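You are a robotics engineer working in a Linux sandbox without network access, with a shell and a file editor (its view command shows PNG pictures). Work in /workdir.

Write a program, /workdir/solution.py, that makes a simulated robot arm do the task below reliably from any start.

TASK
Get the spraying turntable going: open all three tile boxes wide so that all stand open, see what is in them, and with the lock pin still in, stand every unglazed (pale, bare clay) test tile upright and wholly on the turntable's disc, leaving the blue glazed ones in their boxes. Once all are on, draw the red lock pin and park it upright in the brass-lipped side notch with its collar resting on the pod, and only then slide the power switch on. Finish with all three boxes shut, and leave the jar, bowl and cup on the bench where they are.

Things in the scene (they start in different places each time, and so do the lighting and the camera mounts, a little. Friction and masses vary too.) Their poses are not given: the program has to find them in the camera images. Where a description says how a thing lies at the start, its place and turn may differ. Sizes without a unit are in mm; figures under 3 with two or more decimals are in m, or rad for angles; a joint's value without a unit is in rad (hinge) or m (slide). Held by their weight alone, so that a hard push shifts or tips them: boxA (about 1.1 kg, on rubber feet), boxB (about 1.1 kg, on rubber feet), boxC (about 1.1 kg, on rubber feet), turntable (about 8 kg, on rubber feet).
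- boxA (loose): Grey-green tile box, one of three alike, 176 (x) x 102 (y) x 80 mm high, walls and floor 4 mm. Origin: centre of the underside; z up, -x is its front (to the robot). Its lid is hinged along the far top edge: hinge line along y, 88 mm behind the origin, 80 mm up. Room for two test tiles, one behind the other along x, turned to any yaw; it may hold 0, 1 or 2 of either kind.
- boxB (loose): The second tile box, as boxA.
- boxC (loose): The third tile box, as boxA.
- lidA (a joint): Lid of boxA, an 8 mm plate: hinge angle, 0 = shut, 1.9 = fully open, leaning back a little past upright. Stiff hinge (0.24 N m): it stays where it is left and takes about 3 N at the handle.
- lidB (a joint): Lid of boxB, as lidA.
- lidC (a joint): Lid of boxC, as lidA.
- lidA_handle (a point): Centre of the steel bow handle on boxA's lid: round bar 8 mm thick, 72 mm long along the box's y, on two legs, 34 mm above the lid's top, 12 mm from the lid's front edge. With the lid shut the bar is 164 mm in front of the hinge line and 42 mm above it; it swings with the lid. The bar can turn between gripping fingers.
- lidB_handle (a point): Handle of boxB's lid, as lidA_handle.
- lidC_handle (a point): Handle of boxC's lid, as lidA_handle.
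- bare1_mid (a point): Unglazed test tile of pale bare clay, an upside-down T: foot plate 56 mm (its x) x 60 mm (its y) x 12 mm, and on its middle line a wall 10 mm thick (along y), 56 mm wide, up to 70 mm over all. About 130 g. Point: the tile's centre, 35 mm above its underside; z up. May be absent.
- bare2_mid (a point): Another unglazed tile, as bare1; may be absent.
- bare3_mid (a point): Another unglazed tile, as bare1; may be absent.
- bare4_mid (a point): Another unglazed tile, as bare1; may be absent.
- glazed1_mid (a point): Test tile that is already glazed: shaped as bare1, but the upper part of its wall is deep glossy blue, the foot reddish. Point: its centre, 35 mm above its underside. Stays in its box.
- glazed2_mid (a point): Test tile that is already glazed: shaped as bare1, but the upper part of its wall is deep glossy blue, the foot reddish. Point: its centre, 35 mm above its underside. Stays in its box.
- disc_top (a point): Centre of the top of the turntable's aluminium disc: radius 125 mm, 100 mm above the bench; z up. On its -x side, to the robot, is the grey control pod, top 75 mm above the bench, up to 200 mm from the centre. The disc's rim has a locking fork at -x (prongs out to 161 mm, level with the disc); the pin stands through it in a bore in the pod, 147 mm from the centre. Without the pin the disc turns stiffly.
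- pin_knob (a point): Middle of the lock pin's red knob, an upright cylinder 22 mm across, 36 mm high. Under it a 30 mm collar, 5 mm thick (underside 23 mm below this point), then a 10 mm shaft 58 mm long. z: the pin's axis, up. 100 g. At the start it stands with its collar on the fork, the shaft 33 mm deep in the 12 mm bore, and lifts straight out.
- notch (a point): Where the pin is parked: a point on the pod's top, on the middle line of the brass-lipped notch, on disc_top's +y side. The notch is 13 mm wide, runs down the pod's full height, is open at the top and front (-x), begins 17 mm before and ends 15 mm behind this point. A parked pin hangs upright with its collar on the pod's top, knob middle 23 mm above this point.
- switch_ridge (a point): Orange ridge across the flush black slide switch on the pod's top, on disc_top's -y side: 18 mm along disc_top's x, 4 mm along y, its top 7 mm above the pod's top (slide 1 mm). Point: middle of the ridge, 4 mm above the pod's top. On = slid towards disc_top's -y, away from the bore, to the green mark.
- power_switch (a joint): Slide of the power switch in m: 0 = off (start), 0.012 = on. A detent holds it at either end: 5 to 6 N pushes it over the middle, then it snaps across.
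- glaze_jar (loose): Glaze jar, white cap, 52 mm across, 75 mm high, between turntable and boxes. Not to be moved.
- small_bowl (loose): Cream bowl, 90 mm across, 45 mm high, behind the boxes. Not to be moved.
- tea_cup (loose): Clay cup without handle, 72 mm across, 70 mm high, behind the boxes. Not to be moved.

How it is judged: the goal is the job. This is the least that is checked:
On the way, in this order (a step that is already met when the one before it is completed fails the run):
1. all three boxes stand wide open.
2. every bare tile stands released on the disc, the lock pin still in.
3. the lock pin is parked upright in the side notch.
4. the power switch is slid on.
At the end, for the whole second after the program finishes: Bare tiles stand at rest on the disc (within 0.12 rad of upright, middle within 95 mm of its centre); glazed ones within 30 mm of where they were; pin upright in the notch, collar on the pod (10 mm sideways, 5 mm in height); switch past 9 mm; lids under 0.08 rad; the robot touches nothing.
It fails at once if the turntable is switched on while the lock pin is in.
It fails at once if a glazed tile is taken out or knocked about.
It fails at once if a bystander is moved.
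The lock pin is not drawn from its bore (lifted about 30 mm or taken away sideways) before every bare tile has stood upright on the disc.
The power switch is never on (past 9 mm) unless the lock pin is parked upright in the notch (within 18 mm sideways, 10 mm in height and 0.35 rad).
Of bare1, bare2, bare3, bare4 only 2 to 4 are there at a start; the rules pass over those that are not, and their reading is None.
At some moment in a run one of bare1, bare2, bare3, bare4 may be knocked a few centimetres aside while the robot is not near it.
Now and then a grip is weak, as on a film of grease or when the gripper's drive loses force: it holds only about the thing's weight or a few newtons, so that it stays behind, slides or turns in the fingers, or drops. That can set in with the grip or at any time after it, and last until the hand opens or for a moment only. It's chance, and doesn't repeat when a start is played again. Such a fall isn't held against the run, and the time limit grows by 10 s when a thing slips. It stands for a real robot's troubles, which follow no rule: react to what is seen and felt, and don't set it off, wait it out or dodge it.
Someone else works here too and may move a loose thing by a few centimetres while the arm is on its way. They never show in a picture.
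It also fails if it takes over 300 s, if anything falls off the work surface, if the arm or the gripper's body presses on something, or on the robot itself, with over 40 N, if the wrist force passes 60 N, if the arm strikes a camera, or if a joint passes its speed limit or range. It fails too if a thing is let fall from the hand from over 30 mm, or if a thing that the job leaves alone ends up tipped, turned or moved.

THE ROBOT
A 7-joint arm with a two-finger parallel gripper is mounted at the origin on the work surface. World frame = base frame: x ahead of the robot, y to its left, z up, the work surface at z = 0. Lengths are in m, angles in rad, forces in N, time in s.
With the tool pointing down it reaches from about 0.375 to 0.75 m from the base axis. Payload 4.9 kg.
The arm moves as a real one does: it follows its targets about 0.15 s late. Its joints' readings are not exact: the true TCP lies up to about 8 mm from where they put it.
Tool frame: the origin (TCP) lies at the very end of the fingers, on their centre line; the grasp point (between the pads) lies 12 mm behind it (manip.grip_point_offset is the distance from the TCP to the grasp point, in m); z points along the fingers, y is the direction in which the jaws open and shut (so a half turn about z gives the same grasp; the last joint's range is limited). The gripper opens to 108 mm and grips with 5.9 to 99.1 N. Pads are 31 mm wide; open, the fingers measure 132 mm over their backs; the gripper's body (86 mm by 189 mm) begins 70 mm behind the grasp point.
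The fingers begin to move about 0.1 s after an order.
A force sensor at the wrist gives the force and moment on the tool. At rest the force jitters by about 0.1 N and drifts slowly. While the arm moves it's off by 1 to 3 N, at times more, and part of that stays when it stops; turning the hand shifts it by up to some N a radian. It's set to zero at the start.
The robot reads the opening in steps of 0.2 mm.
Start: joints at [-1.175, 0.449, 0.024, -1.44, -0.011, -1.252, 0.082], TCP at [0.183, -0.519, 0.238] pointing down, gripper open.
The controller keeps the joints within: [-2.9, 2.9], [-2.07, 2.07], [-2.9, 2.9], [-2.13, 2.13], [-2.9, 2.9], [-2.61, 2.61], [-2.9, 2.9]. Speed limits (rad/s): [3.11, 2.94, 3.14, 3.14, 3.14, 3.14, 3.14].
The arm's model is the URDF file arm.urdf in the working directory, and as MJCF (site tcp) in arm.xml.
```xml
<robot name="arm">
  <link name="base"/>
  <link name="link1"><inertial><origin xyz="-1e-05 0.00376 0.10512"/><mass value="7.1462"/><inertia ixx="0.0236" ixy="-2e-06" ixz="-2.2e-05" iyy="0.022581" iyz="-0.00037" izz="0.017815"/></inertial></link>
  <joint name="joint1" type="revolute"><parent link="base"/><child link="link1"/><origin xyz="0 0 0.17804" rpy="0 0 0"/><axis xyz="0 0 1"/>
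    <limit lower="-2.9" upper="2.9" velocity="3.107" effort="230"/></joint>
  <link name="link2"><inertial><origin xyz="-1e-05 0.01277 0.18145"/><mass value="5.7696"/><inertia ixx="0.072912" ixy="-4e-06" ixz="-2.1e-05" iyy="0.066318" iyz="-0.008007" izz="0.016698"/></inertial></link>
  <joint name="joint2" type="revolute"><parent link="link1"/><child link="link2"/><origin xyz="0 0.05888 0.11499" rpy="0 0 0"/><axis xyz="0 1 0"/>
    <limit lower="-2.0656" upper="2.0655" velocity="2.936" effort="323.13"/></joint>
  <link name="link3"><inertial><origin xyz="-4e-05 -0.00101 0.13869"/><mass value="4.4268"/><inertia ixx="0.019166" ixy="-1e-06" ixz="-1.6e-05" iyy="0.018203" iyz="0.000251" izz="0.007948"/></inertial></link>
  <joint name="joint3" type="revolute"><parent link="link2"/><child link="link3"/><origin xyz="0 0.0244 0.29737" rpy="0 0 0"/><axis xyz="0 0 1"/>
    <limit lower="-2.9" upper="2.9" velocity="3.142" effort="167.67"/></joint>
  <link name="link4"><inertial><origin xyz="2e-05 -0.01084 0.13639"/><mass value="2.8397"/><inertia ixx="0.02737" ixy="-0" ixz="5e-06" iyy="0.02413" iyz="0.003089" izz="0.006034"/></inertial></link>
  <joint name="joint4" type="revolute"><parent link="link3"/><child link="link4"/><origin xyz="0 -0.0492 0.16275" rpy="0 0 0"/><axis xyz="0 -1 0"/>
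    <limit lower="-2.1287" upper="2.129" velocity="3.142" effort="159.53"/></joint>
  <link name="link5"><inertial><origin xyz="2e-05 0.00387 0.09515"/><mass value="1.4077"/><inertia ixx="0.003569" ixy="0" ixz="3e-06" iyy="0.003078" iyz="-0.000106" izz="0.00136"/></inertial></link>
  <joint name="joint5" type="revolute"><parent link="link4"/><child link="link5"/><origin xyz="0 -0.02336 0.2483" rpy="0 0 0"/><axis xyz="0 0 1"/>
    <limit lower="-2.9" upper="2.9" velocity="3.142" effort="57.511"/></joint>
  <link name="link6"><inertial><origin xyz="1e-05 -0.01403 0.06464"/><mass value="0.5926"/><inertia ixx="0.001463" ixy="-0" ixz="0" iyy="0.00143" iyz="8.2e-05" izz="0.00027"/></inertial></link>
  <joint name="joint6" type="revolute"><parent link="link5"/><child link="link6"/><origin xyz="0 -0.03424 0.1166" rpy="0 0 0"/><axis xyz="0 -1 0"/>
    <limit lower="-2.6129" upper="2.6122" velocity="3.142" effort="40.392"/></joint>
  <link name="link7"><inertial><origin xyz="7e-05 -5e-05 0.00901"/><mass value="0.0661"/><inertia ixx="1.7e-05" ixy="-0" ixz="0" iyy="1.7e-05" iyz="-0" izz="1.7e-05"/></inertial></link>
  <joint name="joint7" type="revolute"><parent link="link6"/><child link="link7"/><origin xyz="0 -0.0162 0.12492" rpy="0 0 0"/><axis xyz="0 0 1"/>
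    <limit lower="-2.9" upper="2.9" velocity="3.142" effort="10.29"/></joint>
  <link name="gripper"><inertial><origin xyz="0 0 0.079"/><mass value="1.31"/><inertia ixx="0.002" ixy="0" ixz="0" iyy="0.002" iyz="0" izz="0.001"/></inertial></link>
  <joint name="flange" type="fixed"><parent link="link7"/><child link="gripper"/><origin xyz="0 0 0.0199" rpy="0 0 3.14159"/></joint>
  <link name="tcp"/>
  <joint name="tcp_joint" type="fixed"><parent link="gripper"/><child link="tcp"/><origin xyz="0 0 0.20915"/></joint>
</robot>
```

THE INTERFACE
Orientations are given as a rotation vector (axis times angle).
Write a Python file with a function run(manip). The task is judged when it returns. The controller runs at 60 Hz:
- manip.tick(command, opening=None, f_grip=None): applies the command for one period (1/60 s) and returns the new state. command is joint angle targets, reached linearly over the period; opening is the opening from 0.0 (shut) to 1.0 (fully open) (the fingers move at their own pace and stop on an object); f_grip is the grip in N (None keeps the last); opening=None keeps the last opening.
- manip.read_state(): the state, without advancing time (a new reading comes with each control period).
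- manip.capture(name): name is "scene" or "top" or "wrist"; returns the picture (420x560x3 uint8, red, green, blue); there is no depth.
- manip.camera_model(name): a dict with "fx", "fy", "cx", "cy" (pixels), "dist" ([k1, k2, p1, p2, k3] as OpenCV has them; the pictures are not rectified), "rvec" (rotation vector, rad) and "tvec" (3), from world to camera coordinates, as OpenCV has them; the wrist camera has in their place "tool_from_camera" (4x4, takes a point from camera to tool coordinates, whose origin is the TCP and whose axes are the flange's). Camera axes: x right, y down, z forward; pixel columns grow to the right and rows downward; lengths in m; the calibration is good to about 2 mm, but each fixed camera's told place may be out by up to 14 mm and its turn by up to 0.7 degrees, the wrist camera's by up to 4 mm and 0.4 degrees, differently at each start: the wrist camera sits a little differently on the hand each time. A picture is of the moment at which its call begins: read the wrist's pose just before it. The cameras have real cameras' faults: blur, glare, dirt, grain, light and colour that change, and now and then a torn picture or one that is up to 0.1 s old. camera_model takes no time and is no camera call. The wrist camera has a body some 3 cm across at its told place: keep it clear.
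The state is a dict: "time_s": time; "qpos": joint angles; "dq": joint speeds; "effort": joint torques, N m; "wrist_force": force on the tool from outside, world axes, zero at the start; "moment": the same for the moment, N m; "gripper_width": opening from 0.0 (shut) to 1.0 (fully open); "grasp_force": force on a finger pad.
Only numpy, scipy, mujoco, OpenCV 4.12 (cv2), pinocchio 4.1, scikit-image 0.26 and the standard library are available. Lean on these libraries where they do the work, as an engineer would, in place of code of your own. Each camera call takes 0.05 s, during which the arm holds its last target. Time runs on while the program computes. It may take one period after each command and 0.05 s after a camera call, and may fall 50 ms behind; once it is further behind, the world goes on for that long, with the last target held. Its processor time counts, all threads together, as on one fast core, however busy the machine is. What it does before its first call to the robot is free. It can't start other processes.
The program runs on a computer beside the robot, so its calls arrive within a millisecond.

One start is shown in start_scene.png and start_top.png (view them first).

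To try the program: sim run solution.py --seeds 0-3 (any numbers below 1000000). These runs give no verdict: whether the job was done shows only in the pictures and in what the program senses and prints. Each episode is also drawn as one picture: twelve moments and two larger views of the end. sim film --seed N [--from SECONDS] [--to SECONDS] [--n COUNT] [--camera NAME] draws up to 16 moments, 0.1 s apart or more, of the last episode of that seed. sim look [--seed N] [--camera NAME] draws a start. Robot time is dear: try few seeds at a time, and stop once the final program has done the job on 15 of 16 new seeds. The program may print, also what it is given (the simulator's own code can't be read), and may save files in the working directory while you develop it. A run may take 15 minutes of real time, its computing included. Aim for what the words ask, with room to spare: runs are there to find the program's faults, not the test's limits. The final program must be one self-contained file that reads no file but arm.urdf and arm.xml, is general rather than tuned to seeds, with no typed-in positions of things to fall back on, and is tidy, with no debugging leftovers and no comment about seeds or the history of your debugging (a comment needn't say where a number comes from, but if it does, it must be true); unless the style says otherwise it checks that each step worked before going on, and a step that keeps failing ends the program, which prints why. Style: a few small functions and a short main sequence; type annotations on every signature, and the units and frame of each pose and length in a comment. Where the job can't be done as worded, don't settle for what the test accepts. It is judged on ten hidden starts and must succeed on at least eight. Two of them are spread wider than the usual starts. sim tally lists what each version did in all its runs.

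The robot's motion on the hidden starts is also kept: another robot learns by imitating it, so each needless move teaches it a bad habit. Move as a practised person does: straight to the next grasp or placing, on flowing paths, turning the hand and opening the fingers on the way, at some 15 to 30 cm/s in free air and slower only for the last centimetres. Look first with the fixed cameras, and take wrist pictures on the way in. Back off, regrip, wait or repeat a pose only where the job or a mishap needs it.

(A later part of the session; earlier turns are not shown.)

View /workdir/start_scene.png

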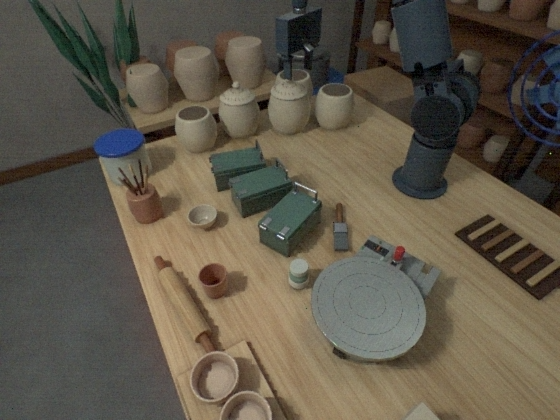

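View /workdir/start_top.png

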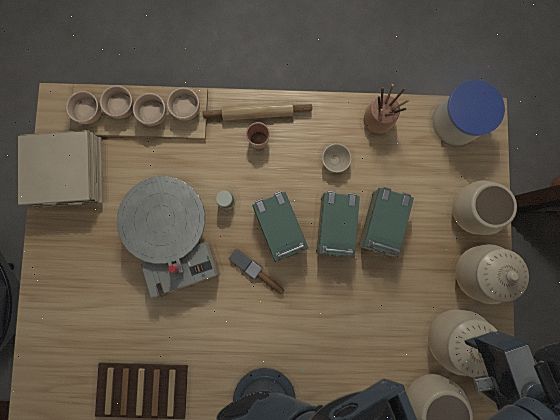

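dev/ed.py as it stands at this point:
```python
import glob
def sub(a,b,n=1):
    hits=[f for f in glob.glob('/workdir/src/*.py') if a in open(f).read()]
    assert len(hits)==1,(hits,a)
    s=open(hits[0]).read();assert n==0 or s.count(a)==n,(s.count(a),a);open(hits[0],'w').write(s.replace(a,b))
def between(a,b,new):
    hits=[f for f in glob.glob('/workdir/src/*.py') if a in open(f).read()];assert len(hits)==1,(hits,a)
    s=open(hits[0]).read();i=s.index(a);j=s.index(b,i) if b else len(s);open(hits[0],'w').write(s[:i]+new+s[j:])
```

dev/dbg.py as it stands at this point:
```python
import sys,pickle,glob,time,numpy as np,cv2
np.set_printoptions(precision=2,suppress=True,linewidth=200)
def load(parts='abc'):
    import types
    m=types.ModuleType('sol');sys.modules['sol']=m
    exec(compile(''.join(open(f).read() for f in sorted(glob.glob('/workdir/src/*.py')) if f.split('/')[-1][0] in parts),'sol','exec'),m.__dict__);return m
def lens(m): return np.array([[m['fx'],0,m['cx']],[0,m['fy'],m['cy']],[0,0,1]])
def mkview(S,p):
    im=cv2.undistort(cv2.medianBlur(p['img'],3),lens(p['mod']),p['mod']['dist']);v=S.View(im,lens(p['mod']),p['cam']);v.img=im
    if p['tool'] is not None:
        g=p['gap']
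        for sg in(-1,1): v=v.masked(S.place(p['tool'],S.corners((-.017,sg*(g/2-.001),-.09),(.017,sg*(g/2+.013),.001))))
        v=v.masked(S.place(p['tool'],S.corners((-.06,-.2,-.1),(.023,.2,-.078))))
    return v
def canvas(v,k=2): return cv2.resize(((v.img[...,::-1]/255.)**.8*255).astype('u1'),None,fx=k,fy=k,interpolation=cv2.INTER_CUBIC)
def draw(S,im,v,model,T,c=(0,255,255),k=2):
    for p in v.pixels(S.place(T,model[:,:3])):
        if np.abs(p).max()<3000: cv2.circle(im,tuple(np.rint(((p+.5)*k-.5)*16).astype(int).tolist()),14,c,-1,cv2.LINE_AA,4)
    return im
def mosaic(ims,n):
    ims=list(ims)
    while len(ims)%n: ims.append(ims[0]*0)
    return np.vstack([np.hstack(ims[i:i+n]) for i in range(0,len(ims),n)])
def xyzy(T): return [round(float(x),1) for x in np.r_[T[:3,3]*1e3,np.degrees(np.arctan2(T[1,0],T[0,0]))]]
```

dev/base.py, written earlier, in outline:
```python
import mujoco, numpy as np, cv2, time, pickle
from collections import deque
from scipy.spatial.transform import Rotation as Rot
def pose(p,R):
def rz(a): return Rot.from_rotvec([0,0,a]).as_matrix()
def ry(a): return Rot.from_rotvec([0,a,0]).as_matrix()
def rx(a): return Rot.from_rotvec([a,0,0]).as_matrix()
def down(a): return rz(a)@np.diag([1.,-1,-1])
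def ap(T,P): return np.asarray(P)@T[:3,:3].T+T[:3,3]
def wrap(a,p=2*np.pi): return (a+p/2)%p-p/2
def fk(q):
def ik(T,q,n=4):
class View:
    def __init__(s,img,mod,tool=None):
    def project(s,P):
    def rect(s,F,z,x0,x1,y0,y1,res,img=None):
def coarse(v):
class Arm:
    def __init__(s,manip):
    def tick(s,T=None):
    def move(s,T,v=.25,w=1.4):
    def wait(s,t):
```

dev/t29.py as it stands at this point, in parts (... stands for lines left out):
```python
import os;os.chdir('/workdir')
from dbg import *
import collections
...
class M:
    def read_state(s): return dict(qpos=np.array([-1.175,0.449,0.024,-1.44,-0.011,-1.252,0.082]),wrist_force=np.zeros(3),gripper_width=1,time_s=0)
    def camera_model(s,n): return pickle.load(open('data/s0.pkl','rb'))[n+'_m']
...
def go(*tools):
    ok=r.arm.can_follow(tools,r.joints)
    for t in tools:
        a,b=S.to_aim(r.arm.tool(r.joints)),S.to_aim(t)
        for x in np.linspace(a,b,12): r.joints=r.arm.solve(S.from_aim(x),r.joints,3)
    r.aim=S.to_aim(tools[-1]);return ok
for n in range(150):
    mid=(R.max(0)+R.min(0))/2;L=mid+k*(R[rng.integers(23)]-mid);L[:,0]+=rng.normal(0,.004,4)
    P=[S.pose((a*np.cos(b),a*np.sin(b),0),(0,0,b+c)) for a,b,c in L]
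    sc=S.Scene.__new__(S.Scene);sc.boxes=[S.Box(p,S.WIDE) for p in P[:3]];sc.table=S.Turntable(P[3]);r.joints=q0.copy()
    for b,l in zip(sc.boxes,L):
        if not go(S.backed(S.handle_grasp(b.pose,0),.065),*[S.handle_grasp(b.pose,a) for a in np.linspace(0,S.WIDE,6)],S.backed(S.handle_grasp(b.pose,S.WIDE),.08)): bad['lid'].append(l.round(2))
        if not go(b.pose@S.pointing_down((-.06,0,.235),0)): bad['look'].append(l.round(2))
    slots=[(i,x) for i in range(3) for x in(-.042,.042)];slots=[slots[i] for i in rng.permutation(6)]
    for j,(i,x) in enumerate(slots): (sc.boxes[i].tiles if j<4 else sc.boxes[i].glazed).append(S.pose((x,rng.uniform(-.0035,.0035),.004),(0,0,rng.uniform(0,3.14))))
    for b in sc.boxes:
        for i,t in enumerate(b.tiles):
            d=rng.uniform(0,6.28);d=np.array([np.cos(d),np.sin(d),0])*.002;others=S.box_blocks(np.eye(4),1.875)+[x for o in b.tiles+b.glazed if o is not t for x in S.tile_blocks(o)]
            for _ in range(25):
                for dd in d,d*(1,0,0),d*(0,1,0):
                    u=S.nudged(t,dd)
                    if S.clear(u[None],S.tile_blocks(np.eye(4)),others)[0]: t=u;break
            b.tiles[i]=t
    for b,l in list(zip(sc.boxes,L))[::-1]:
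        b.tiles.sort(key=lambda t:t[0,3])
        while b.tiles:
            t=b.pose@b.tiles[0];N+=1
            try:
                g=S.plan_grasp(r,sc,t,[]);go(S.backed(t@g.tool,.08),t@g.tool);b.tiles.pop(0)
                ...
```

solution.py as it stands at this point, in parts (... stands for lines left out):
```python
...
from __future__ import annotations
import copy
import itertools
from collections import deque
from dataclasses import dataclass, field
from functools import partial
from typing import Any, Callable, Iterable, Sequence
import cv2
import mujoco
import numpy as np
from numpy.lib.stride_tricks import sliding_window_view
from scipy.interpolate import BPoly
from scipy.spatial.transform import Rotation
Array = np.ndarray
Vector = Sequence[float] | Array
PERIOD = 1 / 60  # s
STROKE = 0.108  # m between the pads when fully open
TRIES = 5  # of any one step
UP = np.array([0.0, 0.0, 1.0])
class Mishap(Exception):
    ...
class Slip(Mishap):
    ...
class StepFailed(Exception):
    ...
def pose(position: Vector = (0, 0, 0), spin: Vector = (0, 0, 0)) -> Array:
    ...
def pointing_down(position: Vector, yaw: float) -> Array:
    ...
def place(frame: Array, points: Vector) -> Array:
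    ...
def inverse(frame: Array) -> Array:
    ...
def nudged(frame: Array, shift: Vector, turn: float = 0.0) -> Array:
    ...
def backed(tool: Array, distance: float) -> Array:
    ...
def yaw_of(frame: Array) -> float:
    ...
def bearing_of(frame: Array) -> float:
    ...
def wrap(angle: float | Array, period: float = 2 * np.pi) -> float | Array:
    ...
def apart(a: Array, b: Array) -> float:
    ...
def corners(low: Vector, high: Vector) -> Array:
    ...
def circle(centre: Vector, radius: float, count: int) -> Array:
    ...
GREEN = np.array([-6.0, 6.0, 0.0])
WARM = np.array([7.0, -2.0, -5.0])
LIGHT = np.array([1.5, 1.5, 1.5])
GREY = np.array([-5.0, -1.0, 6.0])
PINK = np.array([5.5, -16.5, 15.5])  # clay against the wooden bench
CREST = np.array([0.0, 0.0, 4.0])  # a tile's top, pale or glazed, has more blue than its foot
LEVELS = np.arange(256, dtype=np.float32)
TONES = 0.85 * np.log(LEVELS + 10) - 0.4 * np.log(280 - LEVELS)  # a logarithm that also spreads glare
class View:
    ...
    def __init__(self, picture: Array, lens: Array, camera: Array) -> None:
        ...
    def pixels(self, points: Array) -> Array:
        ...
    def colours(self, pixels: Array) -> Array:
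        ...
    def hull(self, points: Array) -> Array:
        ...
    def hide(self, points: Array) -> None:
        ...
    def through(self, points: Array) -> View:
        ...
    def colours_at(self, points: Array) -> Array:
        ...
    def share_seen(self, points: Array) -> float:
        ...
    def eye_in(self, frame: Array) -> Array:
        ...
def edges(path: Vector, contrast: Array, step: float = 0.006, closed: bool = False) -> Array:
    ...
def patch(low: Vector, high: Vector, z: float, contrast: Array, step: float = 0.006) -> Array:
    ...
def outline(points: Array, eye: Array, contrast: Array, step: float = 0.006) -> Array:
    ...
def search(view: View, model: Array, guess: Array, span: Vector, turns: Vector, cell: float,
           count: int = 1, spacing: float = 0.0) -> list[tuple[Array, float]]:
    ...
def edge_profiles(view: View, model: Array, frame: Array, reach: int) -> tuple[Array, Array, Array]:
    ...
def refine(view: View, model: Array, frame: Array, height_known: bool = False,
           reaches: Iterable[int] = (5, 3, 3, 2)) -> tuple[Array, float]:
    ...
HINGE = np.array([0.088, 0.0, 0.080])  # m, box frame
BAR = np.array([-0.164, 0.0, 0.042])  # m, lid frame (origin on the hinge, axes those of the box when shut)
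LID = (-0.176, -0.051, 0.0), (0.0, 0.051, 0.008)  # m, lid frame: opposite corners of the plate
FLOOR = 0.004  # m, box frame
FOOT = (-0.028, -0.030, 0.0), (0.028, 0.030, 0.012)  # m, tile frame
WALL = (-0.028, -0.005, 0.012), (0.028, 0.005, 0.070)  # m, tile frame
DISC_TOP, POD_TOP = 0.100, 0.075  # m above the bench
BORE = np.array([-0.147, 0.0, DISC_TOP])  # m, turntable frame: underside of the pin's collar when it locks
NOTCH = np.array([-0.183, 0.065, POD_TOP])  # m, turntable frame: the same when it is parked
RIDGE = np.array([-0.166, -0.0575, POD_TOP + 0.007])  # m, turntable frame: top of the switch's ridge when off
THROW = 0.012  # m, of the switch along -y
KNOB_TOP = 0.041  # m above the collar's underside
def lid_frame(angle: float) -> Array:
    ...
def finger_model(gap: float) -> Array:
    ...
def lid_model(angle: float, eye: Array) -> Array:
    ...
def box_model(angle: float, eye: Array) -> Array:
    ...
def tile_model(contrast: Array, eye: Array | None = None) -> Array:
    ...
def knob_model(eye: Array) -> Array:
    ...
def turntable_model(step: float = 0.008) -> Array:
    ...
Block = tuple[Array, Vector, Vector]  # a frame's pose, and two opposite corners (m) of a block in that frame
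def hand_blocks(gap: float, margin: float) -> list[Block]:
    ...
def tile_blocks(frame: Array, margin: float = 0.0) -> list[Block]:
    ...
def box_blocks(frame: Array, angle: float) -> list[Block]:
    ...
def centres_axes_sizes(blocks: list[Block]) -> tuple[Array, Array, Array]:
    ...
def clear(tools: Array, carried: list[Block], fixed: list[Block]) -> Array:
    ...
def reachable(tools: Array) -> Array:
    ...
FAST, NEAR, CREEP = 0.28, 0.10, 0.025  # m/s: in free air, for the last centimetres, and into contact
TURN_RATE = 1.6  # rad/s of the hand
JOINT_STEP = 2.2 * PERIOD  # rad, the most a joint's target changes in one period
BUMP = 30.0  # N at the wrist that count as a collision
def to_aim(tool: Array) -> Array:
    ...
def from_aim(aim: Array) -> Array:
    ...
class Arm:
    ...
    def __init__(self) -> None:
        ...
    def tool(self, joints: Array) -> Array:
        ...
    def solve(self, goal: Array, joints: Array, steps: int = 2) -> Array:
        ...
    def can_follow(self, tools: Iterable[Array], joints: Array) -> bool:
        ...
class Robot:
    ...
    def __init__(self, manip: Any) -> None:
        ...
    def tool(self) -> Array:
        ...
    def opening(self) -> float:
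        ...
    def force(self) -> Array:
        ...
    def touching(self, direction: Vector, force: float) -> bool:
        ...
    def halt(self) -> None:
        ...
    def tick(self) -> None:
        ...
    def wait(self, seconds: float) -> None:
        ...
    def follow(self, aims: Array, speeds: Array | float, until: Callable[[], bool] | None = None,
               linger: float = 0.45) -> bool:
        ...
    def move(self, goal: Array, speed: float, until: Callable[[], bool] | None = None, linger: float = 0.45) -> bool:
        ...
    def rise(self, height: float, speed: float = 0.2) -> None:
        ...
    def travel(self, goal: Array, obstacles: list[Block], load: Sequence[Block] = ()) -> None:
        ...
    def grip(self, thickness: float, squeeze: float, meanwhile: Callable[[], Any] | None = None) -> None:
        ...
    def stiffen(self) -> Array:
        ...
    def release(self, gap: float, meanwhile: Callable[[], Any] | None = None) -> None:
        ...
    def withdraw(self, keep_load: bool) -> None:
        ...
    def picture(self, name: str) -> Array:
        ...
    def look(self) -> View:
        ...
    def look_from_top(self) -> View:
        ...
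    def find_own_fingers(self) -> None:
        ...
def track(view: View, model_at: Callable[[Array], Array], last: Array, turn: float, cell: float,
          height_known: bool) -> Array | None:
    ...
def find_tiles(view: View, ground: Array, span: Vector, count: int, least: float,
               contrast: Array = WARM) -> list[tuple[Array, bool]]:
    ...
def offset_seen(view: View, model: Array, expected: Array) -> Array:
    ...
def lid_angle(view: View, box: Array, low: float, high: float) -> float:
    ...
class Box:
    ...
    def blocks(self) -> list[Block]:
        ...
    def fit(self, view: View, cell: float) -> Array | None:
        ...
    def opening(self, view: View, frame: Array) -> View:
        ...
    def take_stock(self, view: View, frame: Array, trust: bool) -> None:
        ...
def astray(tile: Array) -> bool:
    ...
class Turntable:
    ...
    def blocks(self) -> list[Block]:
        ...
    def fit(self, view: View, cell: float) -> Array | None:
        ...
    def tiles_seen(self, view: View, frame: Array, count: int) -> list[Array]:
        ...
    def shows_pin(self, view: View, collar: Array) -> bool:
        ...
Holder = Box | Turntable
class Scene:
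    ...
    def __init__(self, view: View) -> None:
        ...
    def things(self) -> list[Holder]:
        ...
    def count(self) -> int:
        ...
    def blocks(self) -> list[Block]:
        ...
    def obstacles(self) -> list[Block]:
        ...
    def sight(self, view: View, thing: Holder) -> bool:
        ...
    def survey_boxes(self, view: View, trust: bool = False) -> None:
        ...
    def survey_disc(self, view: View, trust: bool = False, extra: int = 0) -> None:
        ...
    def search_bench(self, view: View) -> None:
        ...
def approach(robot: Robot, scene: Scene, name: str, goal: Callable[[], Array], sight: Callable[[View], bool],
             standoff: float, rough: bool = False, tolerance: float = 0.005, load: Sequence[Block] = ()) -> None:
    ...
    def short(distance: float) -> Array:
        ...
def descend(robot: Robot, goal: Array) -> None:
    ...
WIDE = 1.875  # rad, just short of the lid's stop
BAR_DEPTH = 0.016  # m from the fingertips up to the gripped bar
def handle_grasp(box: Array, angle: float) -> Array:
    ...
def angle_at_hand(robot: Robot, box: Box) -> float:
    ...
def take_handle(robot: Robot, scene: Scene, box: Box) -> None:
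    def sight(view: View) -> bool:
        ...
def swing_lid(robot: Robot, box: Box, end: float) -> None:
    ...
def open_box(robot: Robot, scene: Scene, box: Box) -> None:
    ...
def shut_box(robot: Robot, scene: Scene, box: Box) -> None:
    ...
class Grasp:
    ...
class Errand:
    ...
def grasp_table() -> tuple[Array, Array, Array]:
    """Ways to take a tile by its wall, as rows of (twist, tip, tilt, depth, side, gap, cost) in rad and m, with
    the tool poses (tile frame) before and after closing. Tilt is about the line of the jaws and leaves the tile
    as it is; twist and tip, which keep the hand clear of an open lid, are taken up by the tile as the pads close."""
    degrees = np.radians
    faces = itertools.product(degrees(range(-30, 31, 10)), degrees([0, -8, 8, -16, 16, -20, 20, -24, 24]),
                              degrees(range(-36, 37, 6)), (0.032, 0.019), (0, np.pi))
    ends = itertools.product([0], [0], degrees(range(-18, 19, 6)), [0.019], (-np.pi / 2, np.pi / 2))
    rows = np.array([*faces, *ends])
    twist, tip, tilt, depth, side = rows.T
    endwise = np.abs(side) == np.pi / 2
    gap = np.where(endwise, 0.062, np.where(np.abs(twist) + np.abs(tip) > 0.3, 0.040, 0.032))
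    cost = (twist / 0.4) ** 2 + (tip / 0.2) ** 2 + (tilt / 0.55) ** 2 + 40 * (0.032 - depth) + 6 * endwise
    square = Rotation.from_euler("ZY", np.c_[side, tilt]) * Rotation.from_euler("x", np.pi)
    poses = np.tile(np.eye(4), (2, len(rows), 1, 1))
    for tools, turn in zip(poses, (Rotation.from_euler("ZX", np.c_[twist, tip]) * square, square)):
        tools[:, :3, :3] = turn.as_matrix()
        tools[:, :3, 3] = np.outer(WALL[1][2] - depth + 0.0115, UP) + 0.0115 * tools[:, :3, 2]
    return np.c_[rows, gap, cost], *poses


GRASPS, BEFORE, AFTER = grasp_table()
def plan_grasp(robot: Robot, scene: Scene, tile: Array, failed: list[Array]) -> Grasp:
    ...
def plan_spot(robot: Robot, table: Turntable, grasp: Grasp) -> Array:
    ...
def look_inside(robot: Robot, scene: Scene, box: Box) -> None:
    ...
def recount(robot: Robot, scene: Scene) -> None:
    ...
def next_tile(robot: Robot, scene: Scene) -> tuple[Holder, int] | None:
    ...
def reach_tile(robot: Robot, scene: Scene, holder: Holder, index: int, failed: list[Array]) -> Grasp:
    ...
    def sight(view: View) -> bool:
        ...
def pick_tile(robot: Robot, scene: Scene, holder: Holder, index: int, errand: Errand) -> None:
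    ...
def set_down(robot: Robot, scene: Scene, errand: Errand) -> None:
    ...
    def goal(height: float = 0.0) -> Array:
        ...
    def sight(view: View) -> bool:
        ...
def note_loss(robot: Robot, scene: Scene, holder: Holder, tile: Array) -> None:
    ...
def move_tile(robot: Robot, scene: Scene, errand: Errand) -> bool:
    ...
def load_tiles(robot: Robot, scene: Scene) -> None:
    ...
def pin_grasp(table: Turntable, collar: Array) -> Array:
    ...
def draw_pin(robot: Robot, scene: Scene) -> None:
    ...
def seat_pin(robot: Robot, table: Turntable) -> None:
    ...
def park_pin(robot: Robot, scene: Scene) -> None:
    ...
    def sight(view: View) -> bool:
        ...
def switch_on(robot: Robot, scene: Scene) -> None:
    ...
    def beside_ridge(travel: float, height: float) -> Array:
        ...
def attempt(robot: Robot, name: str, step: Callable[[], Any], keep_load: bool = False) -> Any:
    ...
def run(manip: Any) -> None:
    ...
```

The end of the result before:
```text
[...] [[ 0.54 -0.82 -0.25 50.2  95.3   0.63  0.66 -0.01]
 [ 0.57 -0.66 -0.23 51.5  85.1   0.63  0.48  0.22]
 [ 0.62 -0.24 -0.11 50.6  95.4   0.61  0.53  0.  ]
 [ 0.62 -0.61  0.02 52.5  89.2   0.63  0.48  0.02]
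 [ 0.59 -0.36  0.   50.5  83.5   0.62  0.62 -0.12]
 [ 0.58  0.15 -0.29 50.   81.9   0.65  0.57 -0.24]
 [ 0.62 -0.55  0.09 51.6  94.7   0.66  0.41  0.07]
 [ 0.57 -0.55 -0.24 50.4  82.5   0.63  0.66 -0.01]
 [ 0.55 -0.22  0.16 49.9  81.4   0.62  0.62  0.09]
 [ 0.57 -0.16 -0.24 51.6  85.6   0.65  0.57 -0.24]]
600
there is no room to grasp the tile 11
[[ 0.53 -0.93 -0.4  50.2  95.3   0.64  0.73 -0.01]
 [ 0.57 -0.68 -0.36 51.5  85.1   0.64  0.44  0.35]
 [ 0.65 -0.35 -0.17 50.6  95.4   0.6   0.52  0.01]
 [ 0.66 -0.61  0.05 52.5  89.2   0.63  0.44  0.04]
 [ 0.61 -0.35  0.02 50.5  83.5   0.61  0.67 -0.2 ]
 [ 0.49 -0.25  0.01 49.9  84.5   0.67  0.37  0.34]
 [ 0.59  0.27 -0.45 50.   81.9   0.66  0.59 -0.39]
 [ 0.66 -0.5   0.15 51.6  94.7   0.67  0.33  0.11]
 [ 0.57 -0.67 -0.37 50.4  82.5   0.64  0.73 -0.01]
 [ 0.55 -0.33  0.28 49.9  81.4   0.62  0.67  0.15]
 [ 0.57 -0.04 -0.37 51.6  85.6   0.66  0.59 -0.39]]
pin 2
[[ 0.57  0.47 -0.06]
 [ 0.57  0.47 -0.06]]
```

```bash
cd /workdir/dev && python3 - <<'E'
from ed import *
between('    faces = itertools.product(','    ends = itertools','''    tips = [0] + [sign * tip for tip in (8, 16, 20, 24, 28) for sign in (-1, 1)]
    faces = itertools.product(degrees(range(-30, 31, 10)), degrees(tips), degrees(range(-36, 37, 6)),
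                              (0.032, 0.019), (0, np.pi))
''')
s=open('t29.py').read()
s=s.replace("g=S.plan_grasp(r,sc,t,[]);","t0=time.process_time();g=S.plan_grasp(r,sc,t,[]);TM.append((time.process_time()-t0,abs(g.tip),g.thickness));").replace("N=0","N=0;TM=[]")+"TM=np.array(TM);print('time',np.percentile(TM[:,0],[50,90,99,100])*1e3,collections.Counter(np.degrees(TM[:,1]).round().tolist()),(TM[:,2]>.02).sum())\n"
open('t29.py','w').write(s)
E
python3 t29.py 1.3; grep -h "plan_grasp" <(for s in 0 1 2 3 4 5 6 7 8 9 10 11; do python3 show.py $s ev; done) | sed 's/.*) \[/[/' | sort | uniq -c | sort -rn | awk '{$NF="";$(NF-1)=""}1' | sort -u | head -40
```

```text
600
there is no room to grasp the tile 8
[[ 0.53 -0.87 -0.33 50.2  95.3   0.63  0.69 -0.01]
 [ 0.57 -0.67 -0.3  51.5  85.1   0.64  0.46  0.29]
 [ 0.63 -0.29 -0.14 50.6  95.4   0.61  0.52  0.  ]
 [ 0.64 -0.61  0.03 52.5  89.2   0.63  0.46  0.03]
 [ 0.6  -0.35  0.01 50.5  83.5   0.62  0.65 -0.16]
 [ 0.64 -0.53  0.12 51.6  94.7   0.66  0.37  0.09]
 [ 0.57 -0.61 -0.3  50.4  82.5   0.64  0.69 -0.01]
 [ 0.57 -0.1  -0.31 51.6  85.6   0.65  0.58 -0.32]]
time [ 11.25  14.9   41.05 110.57] Counter({0.0: 482, 8.0: 48, 16.0: 32, 20.0: 18, 24.0: 9, 28.0: 3}) 0
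1 [-10.0, 0.0, -18.0, 0.0, 32.0, 32.0]  
1 [-10.0, 0.0, -18.0, 180.0, 32.0, 32.0]  
1 [-10.0, 0.0, -24.0, 180.0, 32.0, 32.0]  
1 [-10.0, 0.0, -6.0, 0.0, 32.0, 32.0]  
1 [-20.0, -20.0, -12.0, 0.0, 19.0, 40.0]  
1 [-20.0, 0.0, -30.0, 0.0, 19.0, 40.0]  
1 [-20.0, 0.0, -36.0, 0.0, 19.0, 40.0]  
1 [0.0, -16.0, 0.0, 0.0, 32.0, 32.0]  
1 [0.0, 0.0, -12.0, 0.0, 32.0, 32.0]  
1 [0.0, 0.0, -12.0, 180.0, 32.0, 32.0]  
1 [0.0, 0.0, -18.0, 0.0, 32.0, 32.0]  
1 [0.0, 0.0, 0.0, 0.0, 32.0, 32.0]  
1 [0.0, 0.0, 0.0, 180.0, 32.0, 32.0]  
1 [10.0, 0.0, -12.0, 180.0, 32.0, 32.0]  
1 [20.0, 0.0, -18.0, 180.0, 32.0, 40.0]  
2 [0.0, 0.0, 0.0, 0.0, 32.0, 32.0]  
3 [0.0, 0.0, 0.0, 0.0, 32.0, 32.0]  
3 [0.0, 0.0, 0.0, 180.0, 32.0, 32.0]
```

```bash
cd /workdir/dev && cat > t30.py <<'E'
import os;os.chdir('/workdir')
from dbg import *
import itertools
S=load('abcdefg');from scipy.spatial.transform import Rotation as Ro
for x,y,yaw in (.052,.012,89),(.05,-.015,95),(.0505,.015,83):
    tile=S.pose((x,y,.004),(0,0,np.radians(yaw)));fixed=S.box_blocks(np.eye(4),1.875)+S.tile_blocks(tile);ok=[]
    for tip,gap,sh,dep,tw,tilt in itertools.product((-16,-20,-24,-28,-32),(.028,.032,.04),(0,.004,.008),(.019,.025),(0,10,-10),(0,)):
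        T=np.eye(4);T[:3,:3]=(Ro.from_euler('ZX',np.radians([tw,tip]))*Ro.from_euler('x',np.pi)).as_matrix();T[:3,3]=(0,sh,.07-dep+.0115)+.0115*T[:3,2]
        m=[m for m in(.005,.002,0) if S.clear((tile@T)[None],S.hand_blocks(gap,m),fixed)[0]]
        if m: ok.append((m[0],tip,gap,sh,dep,tw))
    print(x,yaw,len(ok),sorted(ok)[::-1][:10])
E
python3 t30.py
```

```text
0.052 89 41 [(0.005, -24, 0.04, 0.008, 0.019, 0), (0.005, -24, 0.032, 0.004, 0.019, 0), (0.005, -24, 0.028, 0.004, 0.019, 0), (0.002, -20, 0.04, 0.008, 0.025, 0), (0.002, -20, 0.04, 0.008, 0.019, 0), (0.002, -20, 0.032, 0.008, 0.019, 0), (0.002, -24, 0.04, 0.008, 0.025, 0), (0.002, -24, 0.04, 0.008, 0.019, 10), (0.002, -24, 0.04, 0.008, 0.019, -10), (0.002, -24, 0.04, 0.004, 0.025, 0)]
0.05 95 53 [(0.005, -24, 0.04, 0.008, 0.019, 0), (0.005, -24, 0.032, 0.004, 0.019, 0), (0.005, -24, 0.028, 0.004, 0.019, 0), (0.002, -20, 0.04, 0.008, 0.019, 0), (0.002, -20, 0.04, 0.008, 0.019, -10), (0.002, -20, 0.032, 0.008, 0.019, 0), (0.002, -24, 0.04, 0.008, 0.025, 0), (0.002, -24, 0.04, 0.008, 0.019, 10), (0.002, -24, 0.04, 0.008, 0.019, -10), (0.002, -24, 0.04, 0.004, 0.025, 0)]
0.0505 83 49 [(0.005, -24, 0.04, 0.008, 0.019, 0), (0.002, -20, 0.04, 0.008, 0.019, 10), (0.002, -24, 0.04, 0.008, 0.025, 0), (0.002, -24, 0.04, 0.008, 0.019, 10), (0.002, -24, 0.04, 0.008, 0.019, -10), (0.002, -24, 0.04, 0.004, 0.025, 10), (0.002, -24, 0.04, 0.004, 0.025, 0), (0.002, -24, 0.04, 0.004, 0.019, 10), (0.002, -24, 0.04, 0.004, 0.019, 0), (0.002, -24, 0.032, 0.008, 0.019, 0)]
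```

```bash
cd /workdir/dev && python3 - <<'E'
from ed import *
between('    tips = [0] +','    ends = itertools','''    faces = itertools.product(degrees(range(-30, 31, 10)), degrees([0, -8, 8, -16, 16, -20, 20, -24, 24]),
                              degrees(range(-36, 37, 6)), (0.032, 0.019), (0, np.pi))
''')
sub('''    return np.c_[rows, gap, cost], *poses''','''    poses[0, :, 1, 3] -= 0.015 * tip  # the wall's top gives way towards the side to which it is tipped
    return np.c_[rows, gap, cost], *poses''')
E
python3 t29.py 1.3; python3 t28.py 1.6; cd ..; cat src/*.py > solution.py; awk 'length>120{print FILENAME": "FNR": "length}' solution.py; python3 -m pyflakes solution.py 2>&1 | head; wc -l solution.py
```

```text
600
time [10.49 13.81 17.99 56.83] Counter({0.0: 479, 8.0: 56, 16.0: 26, 20.0: 21, 24.0: 18}) 0
600
pin 2
[[ 0.57  0.62 -0.16]
 [ 0.58  0.62 -0.16]]
solution.py: 571: 121
solution.py: 630: 121
1341 solution.py
```

```bash
cd /workdir && sed -n 250,660p solution.py
```

```text
        moved = [view.pixels(place(nudged(frame, d[:3], d[3]), model[:, :3])) for d in 1e-4 * np.eye(4)]
        jacobian = ((moved - pixels) * normals).sum(axis=2).T / 1e-4
        change = np.zeros(4)
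        for _ in range(4):
            weights = np.clip(1.5 * top, 0, 1) / (1 + ((offsets - jacobian @ change) / (0.35 * reach)) ** 2)
            weighted = jacobian.T * weights
            change = np.linalg.solve(weighted @ jacobian + damping, weighted @ offsets)
        frame = nudged(frame, change[:3], change[3])
    agree = (np.abs(offsets - jacobian @ change) < 1.3) & (top > 0.25)
    return frame, float(agree.sum() / max(seen.sum(), len(model) / 2))


# ---------------------------------------------------------------- what the things look like

HINGE = np.array([0.088, 0.0, 0.080])  # m, box frame
BAR = np.array([-0.164, 0.0, 0.042])  # m, lid frame (origin on the hinge, axes those of the box when shut)
LID = (-0.176, -0.051, 0.0), (0.0, 0.051, 0.008)  # m, lid frame: opposite corners of the plate
FLOOR = 0.004  # m, box frame
FOOT = (-0.028, -0.030, 0.0), (0.028, 0.030, 0.012)  # m, tile frame
WALL = (-0.028, -0.005, 0.012), (0.028, 0.005, 0.070)  # m, tile frame
DISC_TOP, POD_TOP = 0.100, 0.075  # m above the bench
BORE = np.array([-0.147, 0.0, DISC_TOP])  # m, turntable frame: underside of the pin's collar when it locks
NOTCH = np.array([-0.183, 0.065, POD_TOP])  # m, turntable frame: the same when it is parked
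RIDGE = np.array([-0.166, -0.0575, POD_TOP + 0.007])  # m, turntable frame: top of the switch's ridge when off
THROW = 0.012  # m, of the switch along -y
KNOB_TOP = 0.041  # m above the collar's underside


def lid_frame(angle: float) -> Array:
    """Pose of the lid in the box frame."""
    return pose(HINGE, (0, angle, 0))


def finger_model(gap: float) -> Array:
    """The fingertips, `gap` m apart, as measured in wrist pictures (m, tool frame turned about x to have z up)."""
    lines = [([(0.0155, 0.0117, 0.04), (0.0155, 0.0102, 0.002)], 0.004),
             ([(0.0155, 0.0095, 0.0), (0.0155, 0.0045, 0.0)], 0.001),
             ([(0.0125, 0.0, 0.001), (-0.0125, 0.0, 0.001)], 0.0025)]
    return np.vstack([edges(((np.array(line) + (0, gap / 2, 0)) * (1, -side, 1))[::side], -LIGHT, step)
                      for line, step in lines for side in (-1, 1)])


def lid_model(angle: float, eye: Array) -> Array:
    """A lid and its handle (box frame) seen from `eye` (m, box frame)."""
    lid = lid_frame(angle)
    plate = place(lid, corners(*LID))
    if angle < 0.03:
        plate = np.vstack([plate, plate - (0, 0, 0.013)])
    parts = [outline(plate, eye, GREEN, 0.008)]
    bar = place(lid, BAR)
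    side = np.cross((0, 1, 0), eye - bar)
    side *= 0.004 / np.linalg.norm(side)
    contrast = -GREEN if angle < 0.7 else 0.5 * (GREEN - LIGHT)
    parts += [edges([bar + s * (side - (0, 0.028, 0)), bar + s * (side + (0, 0.028, 0))], contrast) for s in (-1, 1)]
    if angle < 1.0:
        for low, high in (0.021, 0.0395), (-0.0395, -0.021):
            strap = [(-0.002, high, 0.009), (-0.0295, high, 0.009), (-0.0295, low, 0.009), (-0.002, low, 0.009)]
            parts.append(edges(place(lid, strap), -GREEN))
    return np.vstack(parts)


def box_model(angle: float, eye: Array) -> Array:
    """A box (its own frame) with its lid at `angle`, seen from `eye` (m, box frame)."""
    lid = lid_model(angle, eye)
    if angle < 1.3:
        return lid
    rim = outline(corners((-0.088, -0.051, 0.067), (0.088, 0.051, 0.080)), eye, GREEN, 0.008)
    opening = patch((-0.084, -0.047), (0.084, 0.047), 0.080, -GREEN, 0.012)
    return np.vstack([lid[lid[:, 2] > 0.1], rim[rim[:, 0] < 0.087], opening])


def tile_model(contrast: Array, eye: Array | None = None) -> Array:
    """An upright tile (its own frame) whose foot has `contrast` with the ground, seen from `eye` (m, tile
    frame) or else from roughly above."""
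    crest = patch(WALL[0][:2], WALL[1][:2], WALL[1][2], CREST, 0.005)
    if eye is None:
        return np.vstack([crest, patch(FOOT[0][:2], FOOT[1][:2], 0.007, contrast, 0.007)])
    return np.vstack([crest, outline(corners(*FOOT), eye, contrast, 0.005)])


def knob_model(eye: Array) -> Array:
    """The upright pin's knob (frame under its collar) seen from `eye` (m, that frame)."""
    return outline(np.vstack([circle((0, 0, z), 0.011, 14) for z in (0.005, KNOB_TOP)]), eye, -0.5 * GREEN, 1.0)


def turntable_model(step: float = 0.008) -> Array:
    """Disc, pod, switch track and notch (turntable frame), as measured in wrist pictures."""
    rim = edges(circle((0, 0, DISC_TOP), 0.124, round(0.45 / step)), GREY, 1.0, closed=True)
    pod = [(-0.102, 0.096, POD_TOP), (-0.2, 0.096, POD_TOP), (-0.2, -0.096, POD_TOP), (-0.102, -0.096, POD_TOP)]
    track = [(-0.153, -0.092, POD_TOP), (-0.153, -0.0325, POD_TOP), (-0.179, -0.0325, POD_TOP),
             (-0.179, -0.092, POD_TOP)]
    lips = [(-0.199, -0.0095), (-0.168, -0.0095), (-0.168, 0.0095), (-0.199, 0.0095)]
    return np.vstack([rim[rim[:, 0] > -0.085], edges(pod, GREY, step), edges(track, -LIGHT, step / 2),
                      edges([(x, NOTCH[1] + y, POD_TOP) for x, y in lips], -GREY, step / 2)])


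# ---------------------------------------------------------------- room to move

Block = tuple[Array, Vector, Vector]  # a frame's pose, and two opposite corners (m) of a block in that frame


def hand_blocks(gap: float, margin: float) -> list[Block]:
    """Body, camera and fingers (tool frame) with the pads `gap` m apart, grown by `margin` m (fingers: half)."""
    parts = [((-0.043, -0.0945, -0.21), (0.043, 0.0945, -0.0815), margin),
             ((0.060, -0.026, -0.206), (0.094, 0.008, -0.172), 2 * margin),
             ((-0.0155, gap / 2, -0.0815), (0.0155, gap / 2 + 0.012, 0.0), margin / 2),
             ((-0.0155, -gap / 2 - 0.012, -0.0815), (0.0155, -gap / 2, 0.0), margin / 2)]
    return [(np.eye(4), np.subtract(low, grow), np.add(high, grow)) for low, high, grow in parts]


def tile_blocks(frame: Array, margin: float = 0.0) -> list[Block]:
    """The tile whose pose is `frame`, grown by `margin` m."""
    return [(frame, np.subtract(low, margin), np.add(high, margin)) for low, high in (FOOT, WALL)]


def box_blocks(frame: Array, angle: float) -> list[Block]:
    """Walls, lid and handle of the box whose pose is `frame`, with the lid at `angle`."""
    walls = [((-0.088, y, 0), (0.088, y + 0.004, 0.08)) for y in (-0.051, 0.047)]
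    walls += [((x, -0.051, 0), (x + 0.004, 0.051, 0.08)) for x in (-0.088, 0.084)]
    lid = frame @ lid_frame(angle)
    return [(frame, *wall) for wall in walls] + [(lid, *LID), (lid, (-0.168, -0.04, 0.008), (-0.16, 0.04, 0.046))]


def centres_axes_sizes(blocks: list[Block]) -> tuple[Array, Array, Array]:
    """Centres (m), axes (as columns) and half sizes (m) of blocks, in the parent frame of their poses."""
    frames, low, high = (np.array(part, float) for part in zip(*blocks))
    axes = frames[:, :3, :3]
    return frames[:, :3, 3] + np.einsum("nij,nj->ni", axes, (low + high) / 2), axes, (high - low) / 2


def clear(tools: Array, carried: list[Block], fixed: list[Block]) -> Array:
    """For each tool pose, whether the blocks `carried` (tool frame) miss all `fixed` ones (world), by the
    separating-axis test."""
    own_centres, own_axes, own_sizes = centres_axes_sizes(carried)
    centres, axes, sizes = centres_axes_sizes(fixed)
    gaps = centres - (np.einsum("tij,cj->tci", tools[:, :3, :3], own_centres) + tools[:, None, :3, 3])[:, :, None]
    radii = np.linalg.norm(own_sizes, axis=1)[:, None] + np.linalg.norm(sizes, axis=1)
    tool, own, other = np.nonzero(np.linalg.norm(gaps, axis=3) < radii)
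    turn = (tools[tool, :3, :3] @ own_axes[own]).transpose(0, 2, 1) @ axes[other]
    gap = (gaps[tool, own, other, None] @ tools[tool, :3, :3] @ own_axes[own])[:, 0]
    a, b, spread, (j, k) = own_sizes[own], sizes[other], np.abs(turn) + 1e-6, ([1, 2, 0], [2, 0, 1])
    parted = (np.abs(gap) > a + np.einsum("nij,nj->ni", spread, b)).any(axis=1)
    parted |= (np.abs(np.einsum("ni,nij->nj", gap, turn)) > b + np.einsum("ni,nij->nj", a, spread)).any(axis=1)
    parted |= (np.abs(gap[:, k, None] * turn[:, j] - gap[:, j, None] * turn[:, k])
               > a[:, j, None] * spread[:, k] + a[:, k, None] * spread[:, j]
               + b[:, None, j] * spread[:, :, k] + b[:, None, k] * spread[:, :, j]).any(axis=(1, 2))
    return np.bincount(tool[~parted], minlength=len(tools)) == 0


def reachable(tools: Array) -> Array:
    """Whether tool poses leave the elbow and the last joint well within their ranges."""
    wrist = tools[..., :3, 3] - 0.354 * tools[..., :3, 2]
    stretch = np.linalg.norm(wrist - (0, 0, 0.293), axis=-1)  # m from the shoulder
    turn = wrap(np.arctan2(tools[..., 1, 0], tools[..., 0, 0]) - np.arctan2(wrist[..., 1], wrist[..., 0]))
    return (stretch > 0.415) & (stretch < 0.80) & (np.abs(turn) < 2.5)


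# ---------------------------------------------------------------- the robot

FAST, NEAR, CREEP = 0.28, 0.10, 0.025  # m/s: in free air, for the last centimetres, and into contact
TURN_RATE = 1.6  # rad/s of the hand
JOINT_STEP = 2.2 * PERIOD  # rad, the most a joint's target changes in one period
BUMP = 30.0  # N at the wrist that count as a collision


def to_aim(tool: Array) -> Array:
    """A tool pose as six numbers that can be blended: place (m, world), yaw, and lean about world x and y."""
    axis = tool[:3, 2]
    lean = np.array([axis[1], -axis[0], 0.0]) / np.sinc(np.arccos(np.clip(-axis[2], -1, 1)) / np.pi)
    bearing = bearing_of(tool)
    return np.r_[tool[:3, 3], bearing + wrap(yaw_of(pose(spin=-lean) @ tool) - bearing), lean[:2]]


def from_aim(aim: Array) -> Array:
    tool = pose(spin=(aim[4], aim[5], 0)) @ pointing_down((0, 0, 0), aim[3])
    return nudged(tool, aim[:3])


class Arm:
    """Kinematics of the arm."""

    def __init__(self) -> None:
        self.model = mujoco.MjModel.from_xml_path("arm.xml")
        self.data = mujoco.MjData(self.model)
        self.limits = self.model.jnt_range[:, 1] - 0.02

    def tool(self, joints: Array) -> Array:
        self.data.qpos[:] = joints
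        mujoco.mj_kinematics(self.model, self.data)
        result = np.eye(4)
        result[:3, :3], result[:3, 3] = self.data.site_xmat[0].reshape(3, 3), self.data.site_xpos[0]
        return result

    def solve(self, goal: Array, joints: Array, steps: int = 2) -> Array:
        """Joint angles near `joints` for the tool pose `goal`, with the elbow drawn towards upright."""
        jacobian, ease = np.zeros((6, 7)), np.array([1, 1, 0.15, 1, 0.5, 1, 1])
        for _ in range(steps):
            tool = self.tool(joints)
            mujoco.mj_comPos(self.model, self.data)
            mujoco.mj_jacSite(self.model, self.data, jacobian[:3], jacobian[3:], 0)
            error = np.r_[goal[:3, 3] - tool[:3, 3], cv2.Rodrigues(goal[:3, :3] @ tool[:3, :3].T)[0][:, 0]]
            pull = -0.01 * joints[2] * np.eye(7)[2]
            weighted = jacobian * ease
            change = weighted.T @ np.linalg.solve(weighted @ jacobian.T + 1e-5 * np.eye(6), error - jacobian @ pull)
            joints = np.clip(joints + pull + change, -self.limits, self.limits)
        return joints

    def can_follow(self, tools: Iterable[Array], joints: Array) -> bool:
        """Whether the arm, starting at `joints`, reaches each of the tool poses within its joints' ranges."""
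        for tool in tools:
            start, end = to_aim(self.tool(joints)), to_aim(tool)
            for aim in np.linspace(start, end, 2 + int(np.linalg.norm(end - start) / 0.3))[1:]:
                joints = self.solve(from_aim(aim), joints, 3)
            if (np.abs(joints) > self.limits - 0.01).any() or apart(self.tool(joints), tool) > 0.002:
                return False
        return True


class Robot:
    """Moves an aim for the tool; the arm follows its running mean, so that successive moves blend."""

    def __init__(self, manip: Any) -> None:
        self.arm = Arm()
        self.manip = manip
        self.state = manip.read_state()
        self.joints = np.array(self.state["qpos"])
        self.gap, self.squeeze = STROKE, 10.0  # m between the pads and N of grip, as ordered
        self.orders: deque[tuple[float, float]] = deque(maxlen=16)  # delays those two, as the arm trails its aim
        self.held = 0.0  # m, thickness of what should be between the pads
        self.wary = True
        self.soft = np.zeros((3, 3))  # projects on the world directions in which the tool yields to force
        self.rest_force = self.recent_force = np.zeros(3)  # N, world
        self.halt()
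        self.cameras = {name: manip.camera_model(name) for name in ("top", "wrist")}
        self.lenses = {name: np.array([[c["fx"], 0, c["cx"]], [0, c["fy"], c["cy"]], [0, 0, 1]])
                       for name, c in self.cameras.items()}
        self.maps = {name: cv2.initUndistortRectifyMap(lens, np.array(self.cameras[name]["dist"]), None, lens,
                                                       (560, 420), cv2.CV_16SC2) for name, lens in self.lenses.items()}
        self.mount = np.array(self.cameras["wrist"]["tool_from_camera"])  # the wrist camera in the tool frame

    def tool(self) -> Array:
        return self.arm.tool(self.state["qpos"])

    def opening(self) -> float:
        """Measured gap (m) between the pads."""
        return self.state["gripper_width"] * STROKE

    def force(self) -> Array:
        """Force (N, world) on the tool beyond that noted when the last grip began."""
        return self.state["wrist_force"] - self.rest_force

    def touching(self, direction: Vector, force: float) -> bool:
        """Whether the tool is newly pushed along the world `direction` with over `force` N."""
        return bool((self.state["wrist_force"] - self.recent_force) @ direction > force)

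    def halt(self) -> None:
        """Drop all motion under way and aim at where the tool is."""
        self.aim = to_aim(self.tool())
        self.trail = deque([self.aim] * 14, 14), deque([self.aim] * 8, 8)
        self.give = np.zeros(6)  # what yielding has added to the aim

    def tick(self) -> None:
        """One control period. A collision or a lost grip raises Mishap."""
        self.trail[0].append(self.aim)
        self.trail[1].append(np.mean(self.trail[0], axis=0))
        self.give[:3] += 0.001 * PERIOD * self.soft @ self.force()
        step = self.arm.solve(from_aim(np.mean(self.trail[1], axis=0) + self.give), self.joints) - self.joints
        self.joints = self.joints + step / max(1.0, np.abs(step).max() / JOINT_STEP)
        self.orders.append((self.gap / STROKE, self.squeeze))
        self.state = self.manip.tick(self.joints, *self.orders[0])
        self.recent_force = self.recent_force + 0.04 * (self.state["wrist_force"] - self.recent_force)
        if self.wary and np.linalg.norm(self.state["wrist_force"]) > BUMP:
            self.halt()
            raise Mishap("the hand ran into something")
        if self.opening() < self.held / 2:
            self.held = 0.0
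            if self.aim[2] < self.tool()[2, 3]:
                self.halt()
            raise Slip("it slipped out of the fingers")

    def wait(self, seconds: float) -> None:
        for _ in range(round(seconds / PERIOD)):
            self.tick()

    def follow(self, aims: Array, speeds: Array | float, until: Callable[[], bool] | None = None,
               linger: float = 0.45) -> bool:
        """Lead the aim along `aims` at `speeds` (m/s). Halts and returns True as soon as `until` holds."""
        legs = np.diff(aims, axis=0)
        durations = np.maximum(np.linalg.norm(legs[:, :3], axis=1) / speeds,
                               np.linalg.norm(legs[:, 3:], axis=1) / TURN_RATE)
        times = np.r_[0, np.cumsum(durations)]
        clock = np.arange(PERIOD, times[-1] + PERIOD + (linger if until else 0), PERIOD)
        for self.aim in np.transpose([np.interp(clock, times, column) for column in aims.T]):
            self.tick()
            if until and until():
                self.halt()
                return True
        return False

    def move(self, goal: Array, speed: float, until: Callable[[], bool] | None = None, linger: float = 0.45) -> bool:
        """Go straight to the tool pose `goal`; the rest as in `follow`."""
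        return self.follow(np.array([self.aim, to_aim(goal)]), speed, until, linger)

    def rise(self, height: float, speed: float = 0.2) -> None:
        """Go straight up by `height` m."""
        self.move(nudged(from_aim(self.aim), (0, 0, height)), speed)

    def travel(self, goal: Array, obstacles: list[Block], load: Sequence[Block] = ()) -> None:
        """Swing to the tool pose `goal` on the lowest arch that clears the obstacles, and slow down to arrive
        along the fingers, or from above if there is a `load` (tool frame)."""
        back = UP if load else -goal[:3, 2]
        start, end = self.aim, to_aim(goal)
        climb, span = end[2] - start[2], np.linalg.norm(end[:2] - start[:2])
        inward = -np.r_[start[:2] + end[:2], 0] / np.linalg.norm(start[:2] + end[:2])
        carried = hand_blocks(self.opening() if self.held else self.gap, 0.012) + list(load)
        for arch, pull in (0.02, 0), (0.05, 0), (0.05, 0.06), (0.09, 0), (0.09, 0.1), (0.14, 0.05), (0.2, 0.1):
            controls = [start[:3], start[:3] + (0, 0, 0.8 * max(climb, 0) + min(arch, span)) + pull * inward,
                        end[:3] + back * (0.6 * max(-climb, 0) + min(arch + 0.02, span)) + pull * inward, end[:3]]
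            points = BPoly(np.array(controls)[:, None], [0, 1])(np.linspace(0, 1, 31))
            along = np.r_[0, np.cumsum(np.linalg.norm(np.diff(points, axis=0), axis=1))] + 1e-9
            turned = np.clip(1.1 * along / along[-1], 0, 1)
            aims = np.c_[points, start[3:] + np.outer(np.sin(turned * np.pi / 2) ** 2 + turned, end[3:] - start[3:]) / 2]
            if clear(np.array([from_aim(aim) for aim in aims[3:-2:2]]), carried, obstacles).all():
                break
        self.follow(aims, np.minimum(FAST, NEAR + 3 * (along[-1] - along[1:])))

    def grip(self, thickness: float, squeeze: float, meanwhile: Callable[[], Any] | None = None) -> None:
        """Close with `squeeze` N, as the arm comes to rest, on a thing `thickness` m thick."""
        self.gap, self.squeeze = 0.0, squeeze
        self.wait(0.38)
        self.rest_force = self.recent_force
        self.wait(0.05)
        if meanwhile:
            meanwhile()
        widths = deque(maxlen=4)
        while len(widths) < 4 or widths[0] - widths[-1] > 0.0003:
            self.tick()
            widths.append(self.opening())
        if not -0.003 < self.opening() - thickness < 0.012:
            raise Mishap(f"the fingers stopped {self.opening() * 1000:.0f} mm apart")
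        self.held = thickness

    def stiffen(self) -> Array:
        """Stop yielding, and return how far (m, world) the tool has yielded."""
        give, self.give, self.soft = self.give, np.zeros(6), np.zeros((3, 3))
        self.aim = self.aim + give
        self.trail = tuple(deque([aim + give for aim in trail], trail.maxlen) for trail in self.trail)
        return give[:3]

    def release(self, gap: float, meanwhile: Callable[[], Any] | None = None) -> None:
        """Open the fingers to `gap` m."""
        self.stiffen()
        self.held, self.gap = 0.0, gap
        self.orders.clear()
        began = self.state["time_s"]
        self.tick()
        if meanwhile:
            meanwhile()
        while self.state["time_s"] < began + 0.15:
            self.tick()

    def withdraw(self, keep_load: bool) -> None:
        """After a mishap, let go unless told to keep the load, and back out by 4 cm or to above the boxes."""
        self.wary = False
        try:
            self.stiffen()
            if not (keep_load and self.held):
                self.release(np.clip(self.opening() + 0.012, 0.02, STROKE))
            self.move(backed(from_aim(self.aim), max(0.04, 0.11 - self.aim[2])), NEAR)
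        finally:
            self.wary = True

    def picture(self, name: str) -> Array:
        return cv2.remap(cv2.medianBlur(self.manip.capture(name), 3), *self.maps[name], cv2.INTER_LINEAR)

    def look(self) -> View:
        """The wrist camera's view, with the hand blanked out."""
        self.state = self.manip.read_state()
        tool = self.tool()
        view = View(self.picture("wrist"), self.lenses["wrist"], tool @ self.mount)
        for _, low, high in hand_blocks(self.opening(), 0.002)[2:] + [(None, (-0.06, -0.2, -0.1), (0.023, 0.2, -0.078))]:
            view.hide(place(tool, corners(low, high)))
        return view

    def look_from_top(self) -> View:
        """The top camera's view, with the forearm and hand blanked out."""
        told = self.cameras["top"]
        view = View(self.picture("top"), self.lenses["top"], inverse(pose(told["tvec"], told["rvec"])))
        view.hide(place(self.tool(), corners((-0.035, -0.095, -0.21), (0.035, 0.095, -0.07))))
        elbow, wrist, flange = self.arm.data.xpos[[4, 6, 7]]
        for ends in (elbow, wrist), (wrist, flange):
            view.hide(np.vstack([circle(end, 0.055, 8) for end in ends]))
        return view

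    def find_own_fingers(self) -> None:
        """Correct the wrist camera's mount by where it sees the fingertips."""
        tool, model = pointing_down((0, 0, 0), 0), finger_model(self.opening())
        view = View(self.picture("wrist"), self.lenses["wrist"], tool @ self.mount)
        seen, _ = search(view, model[np.abs(model[:, 5]) < 0.5], pose(), (0.007, 0.007), [0], 0.0006)[0]
        seen, agree = refine(view, model, seen)
        if agree < 0.7 or apart(seen, pose()) > 0.008:
            raise Mishap("the wrist camera does not show the fingertips")
        self.mount = inverse(seen @ tool) @ tool @ self.mount


# ---------------------------------------------------------------- what is where

def track(view: View, model_at: Callable[[Array], Array], last: Array, turn: float, cell: float,
          height_known: bool) -> Array | None:
    """The pose of a thing last seen at the pose `last`, or None. Unless it clearly fits better up to 6 cm away
    and turned by up to `turn`, searched in steps of `cell` m, it is taken to be still there."""
```

```bash
cd /workdir/dev && cat > t31.py <<'E'
from dbg import *
import base
for s in range(12):
    L=pickle.load(open(f'/workdir/data/r{s}.pkl','rb'));rec=np.zeros(3);D=[];E=[]
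    for q,o,f,st,tag in L['ticks']:
        rec+=.04*(st['wrist_force']-rec)
        if tag.endswith('approach'): D.append(st['wrist_force'][2]-rec[2])
        if tag.endswith('descend'): E.append(st['wrist_force'][2]-rec[2])
    print(s,'%.1f %.1f'%(max(D),max(E)),'finger agree %.2f'%L['pics'][0]['fits'][0][3])
E
python3 t31.py
```

```text
0 1.8 0.9 finger agree 0.98
1 2.3 1.2 finger agree 1.00
2 1.8 0.8 finger agree 0.98
3 1.8 1.2 finger agree 0.96
4 2.2 1.0 finger agree 1.00
5 2.7 1.0 finger agree 1.00
6 2.6 1.2 finger agree 1.00
7 2.2 1.3 finger agree 1.00
8 2.7 1.5 finger agree 0.98
9 2.2 1.0 finger agree 0.96
10 2.4 1.4 finger agree 0.98
11 2.2 0.9 finger agree 1.00
```

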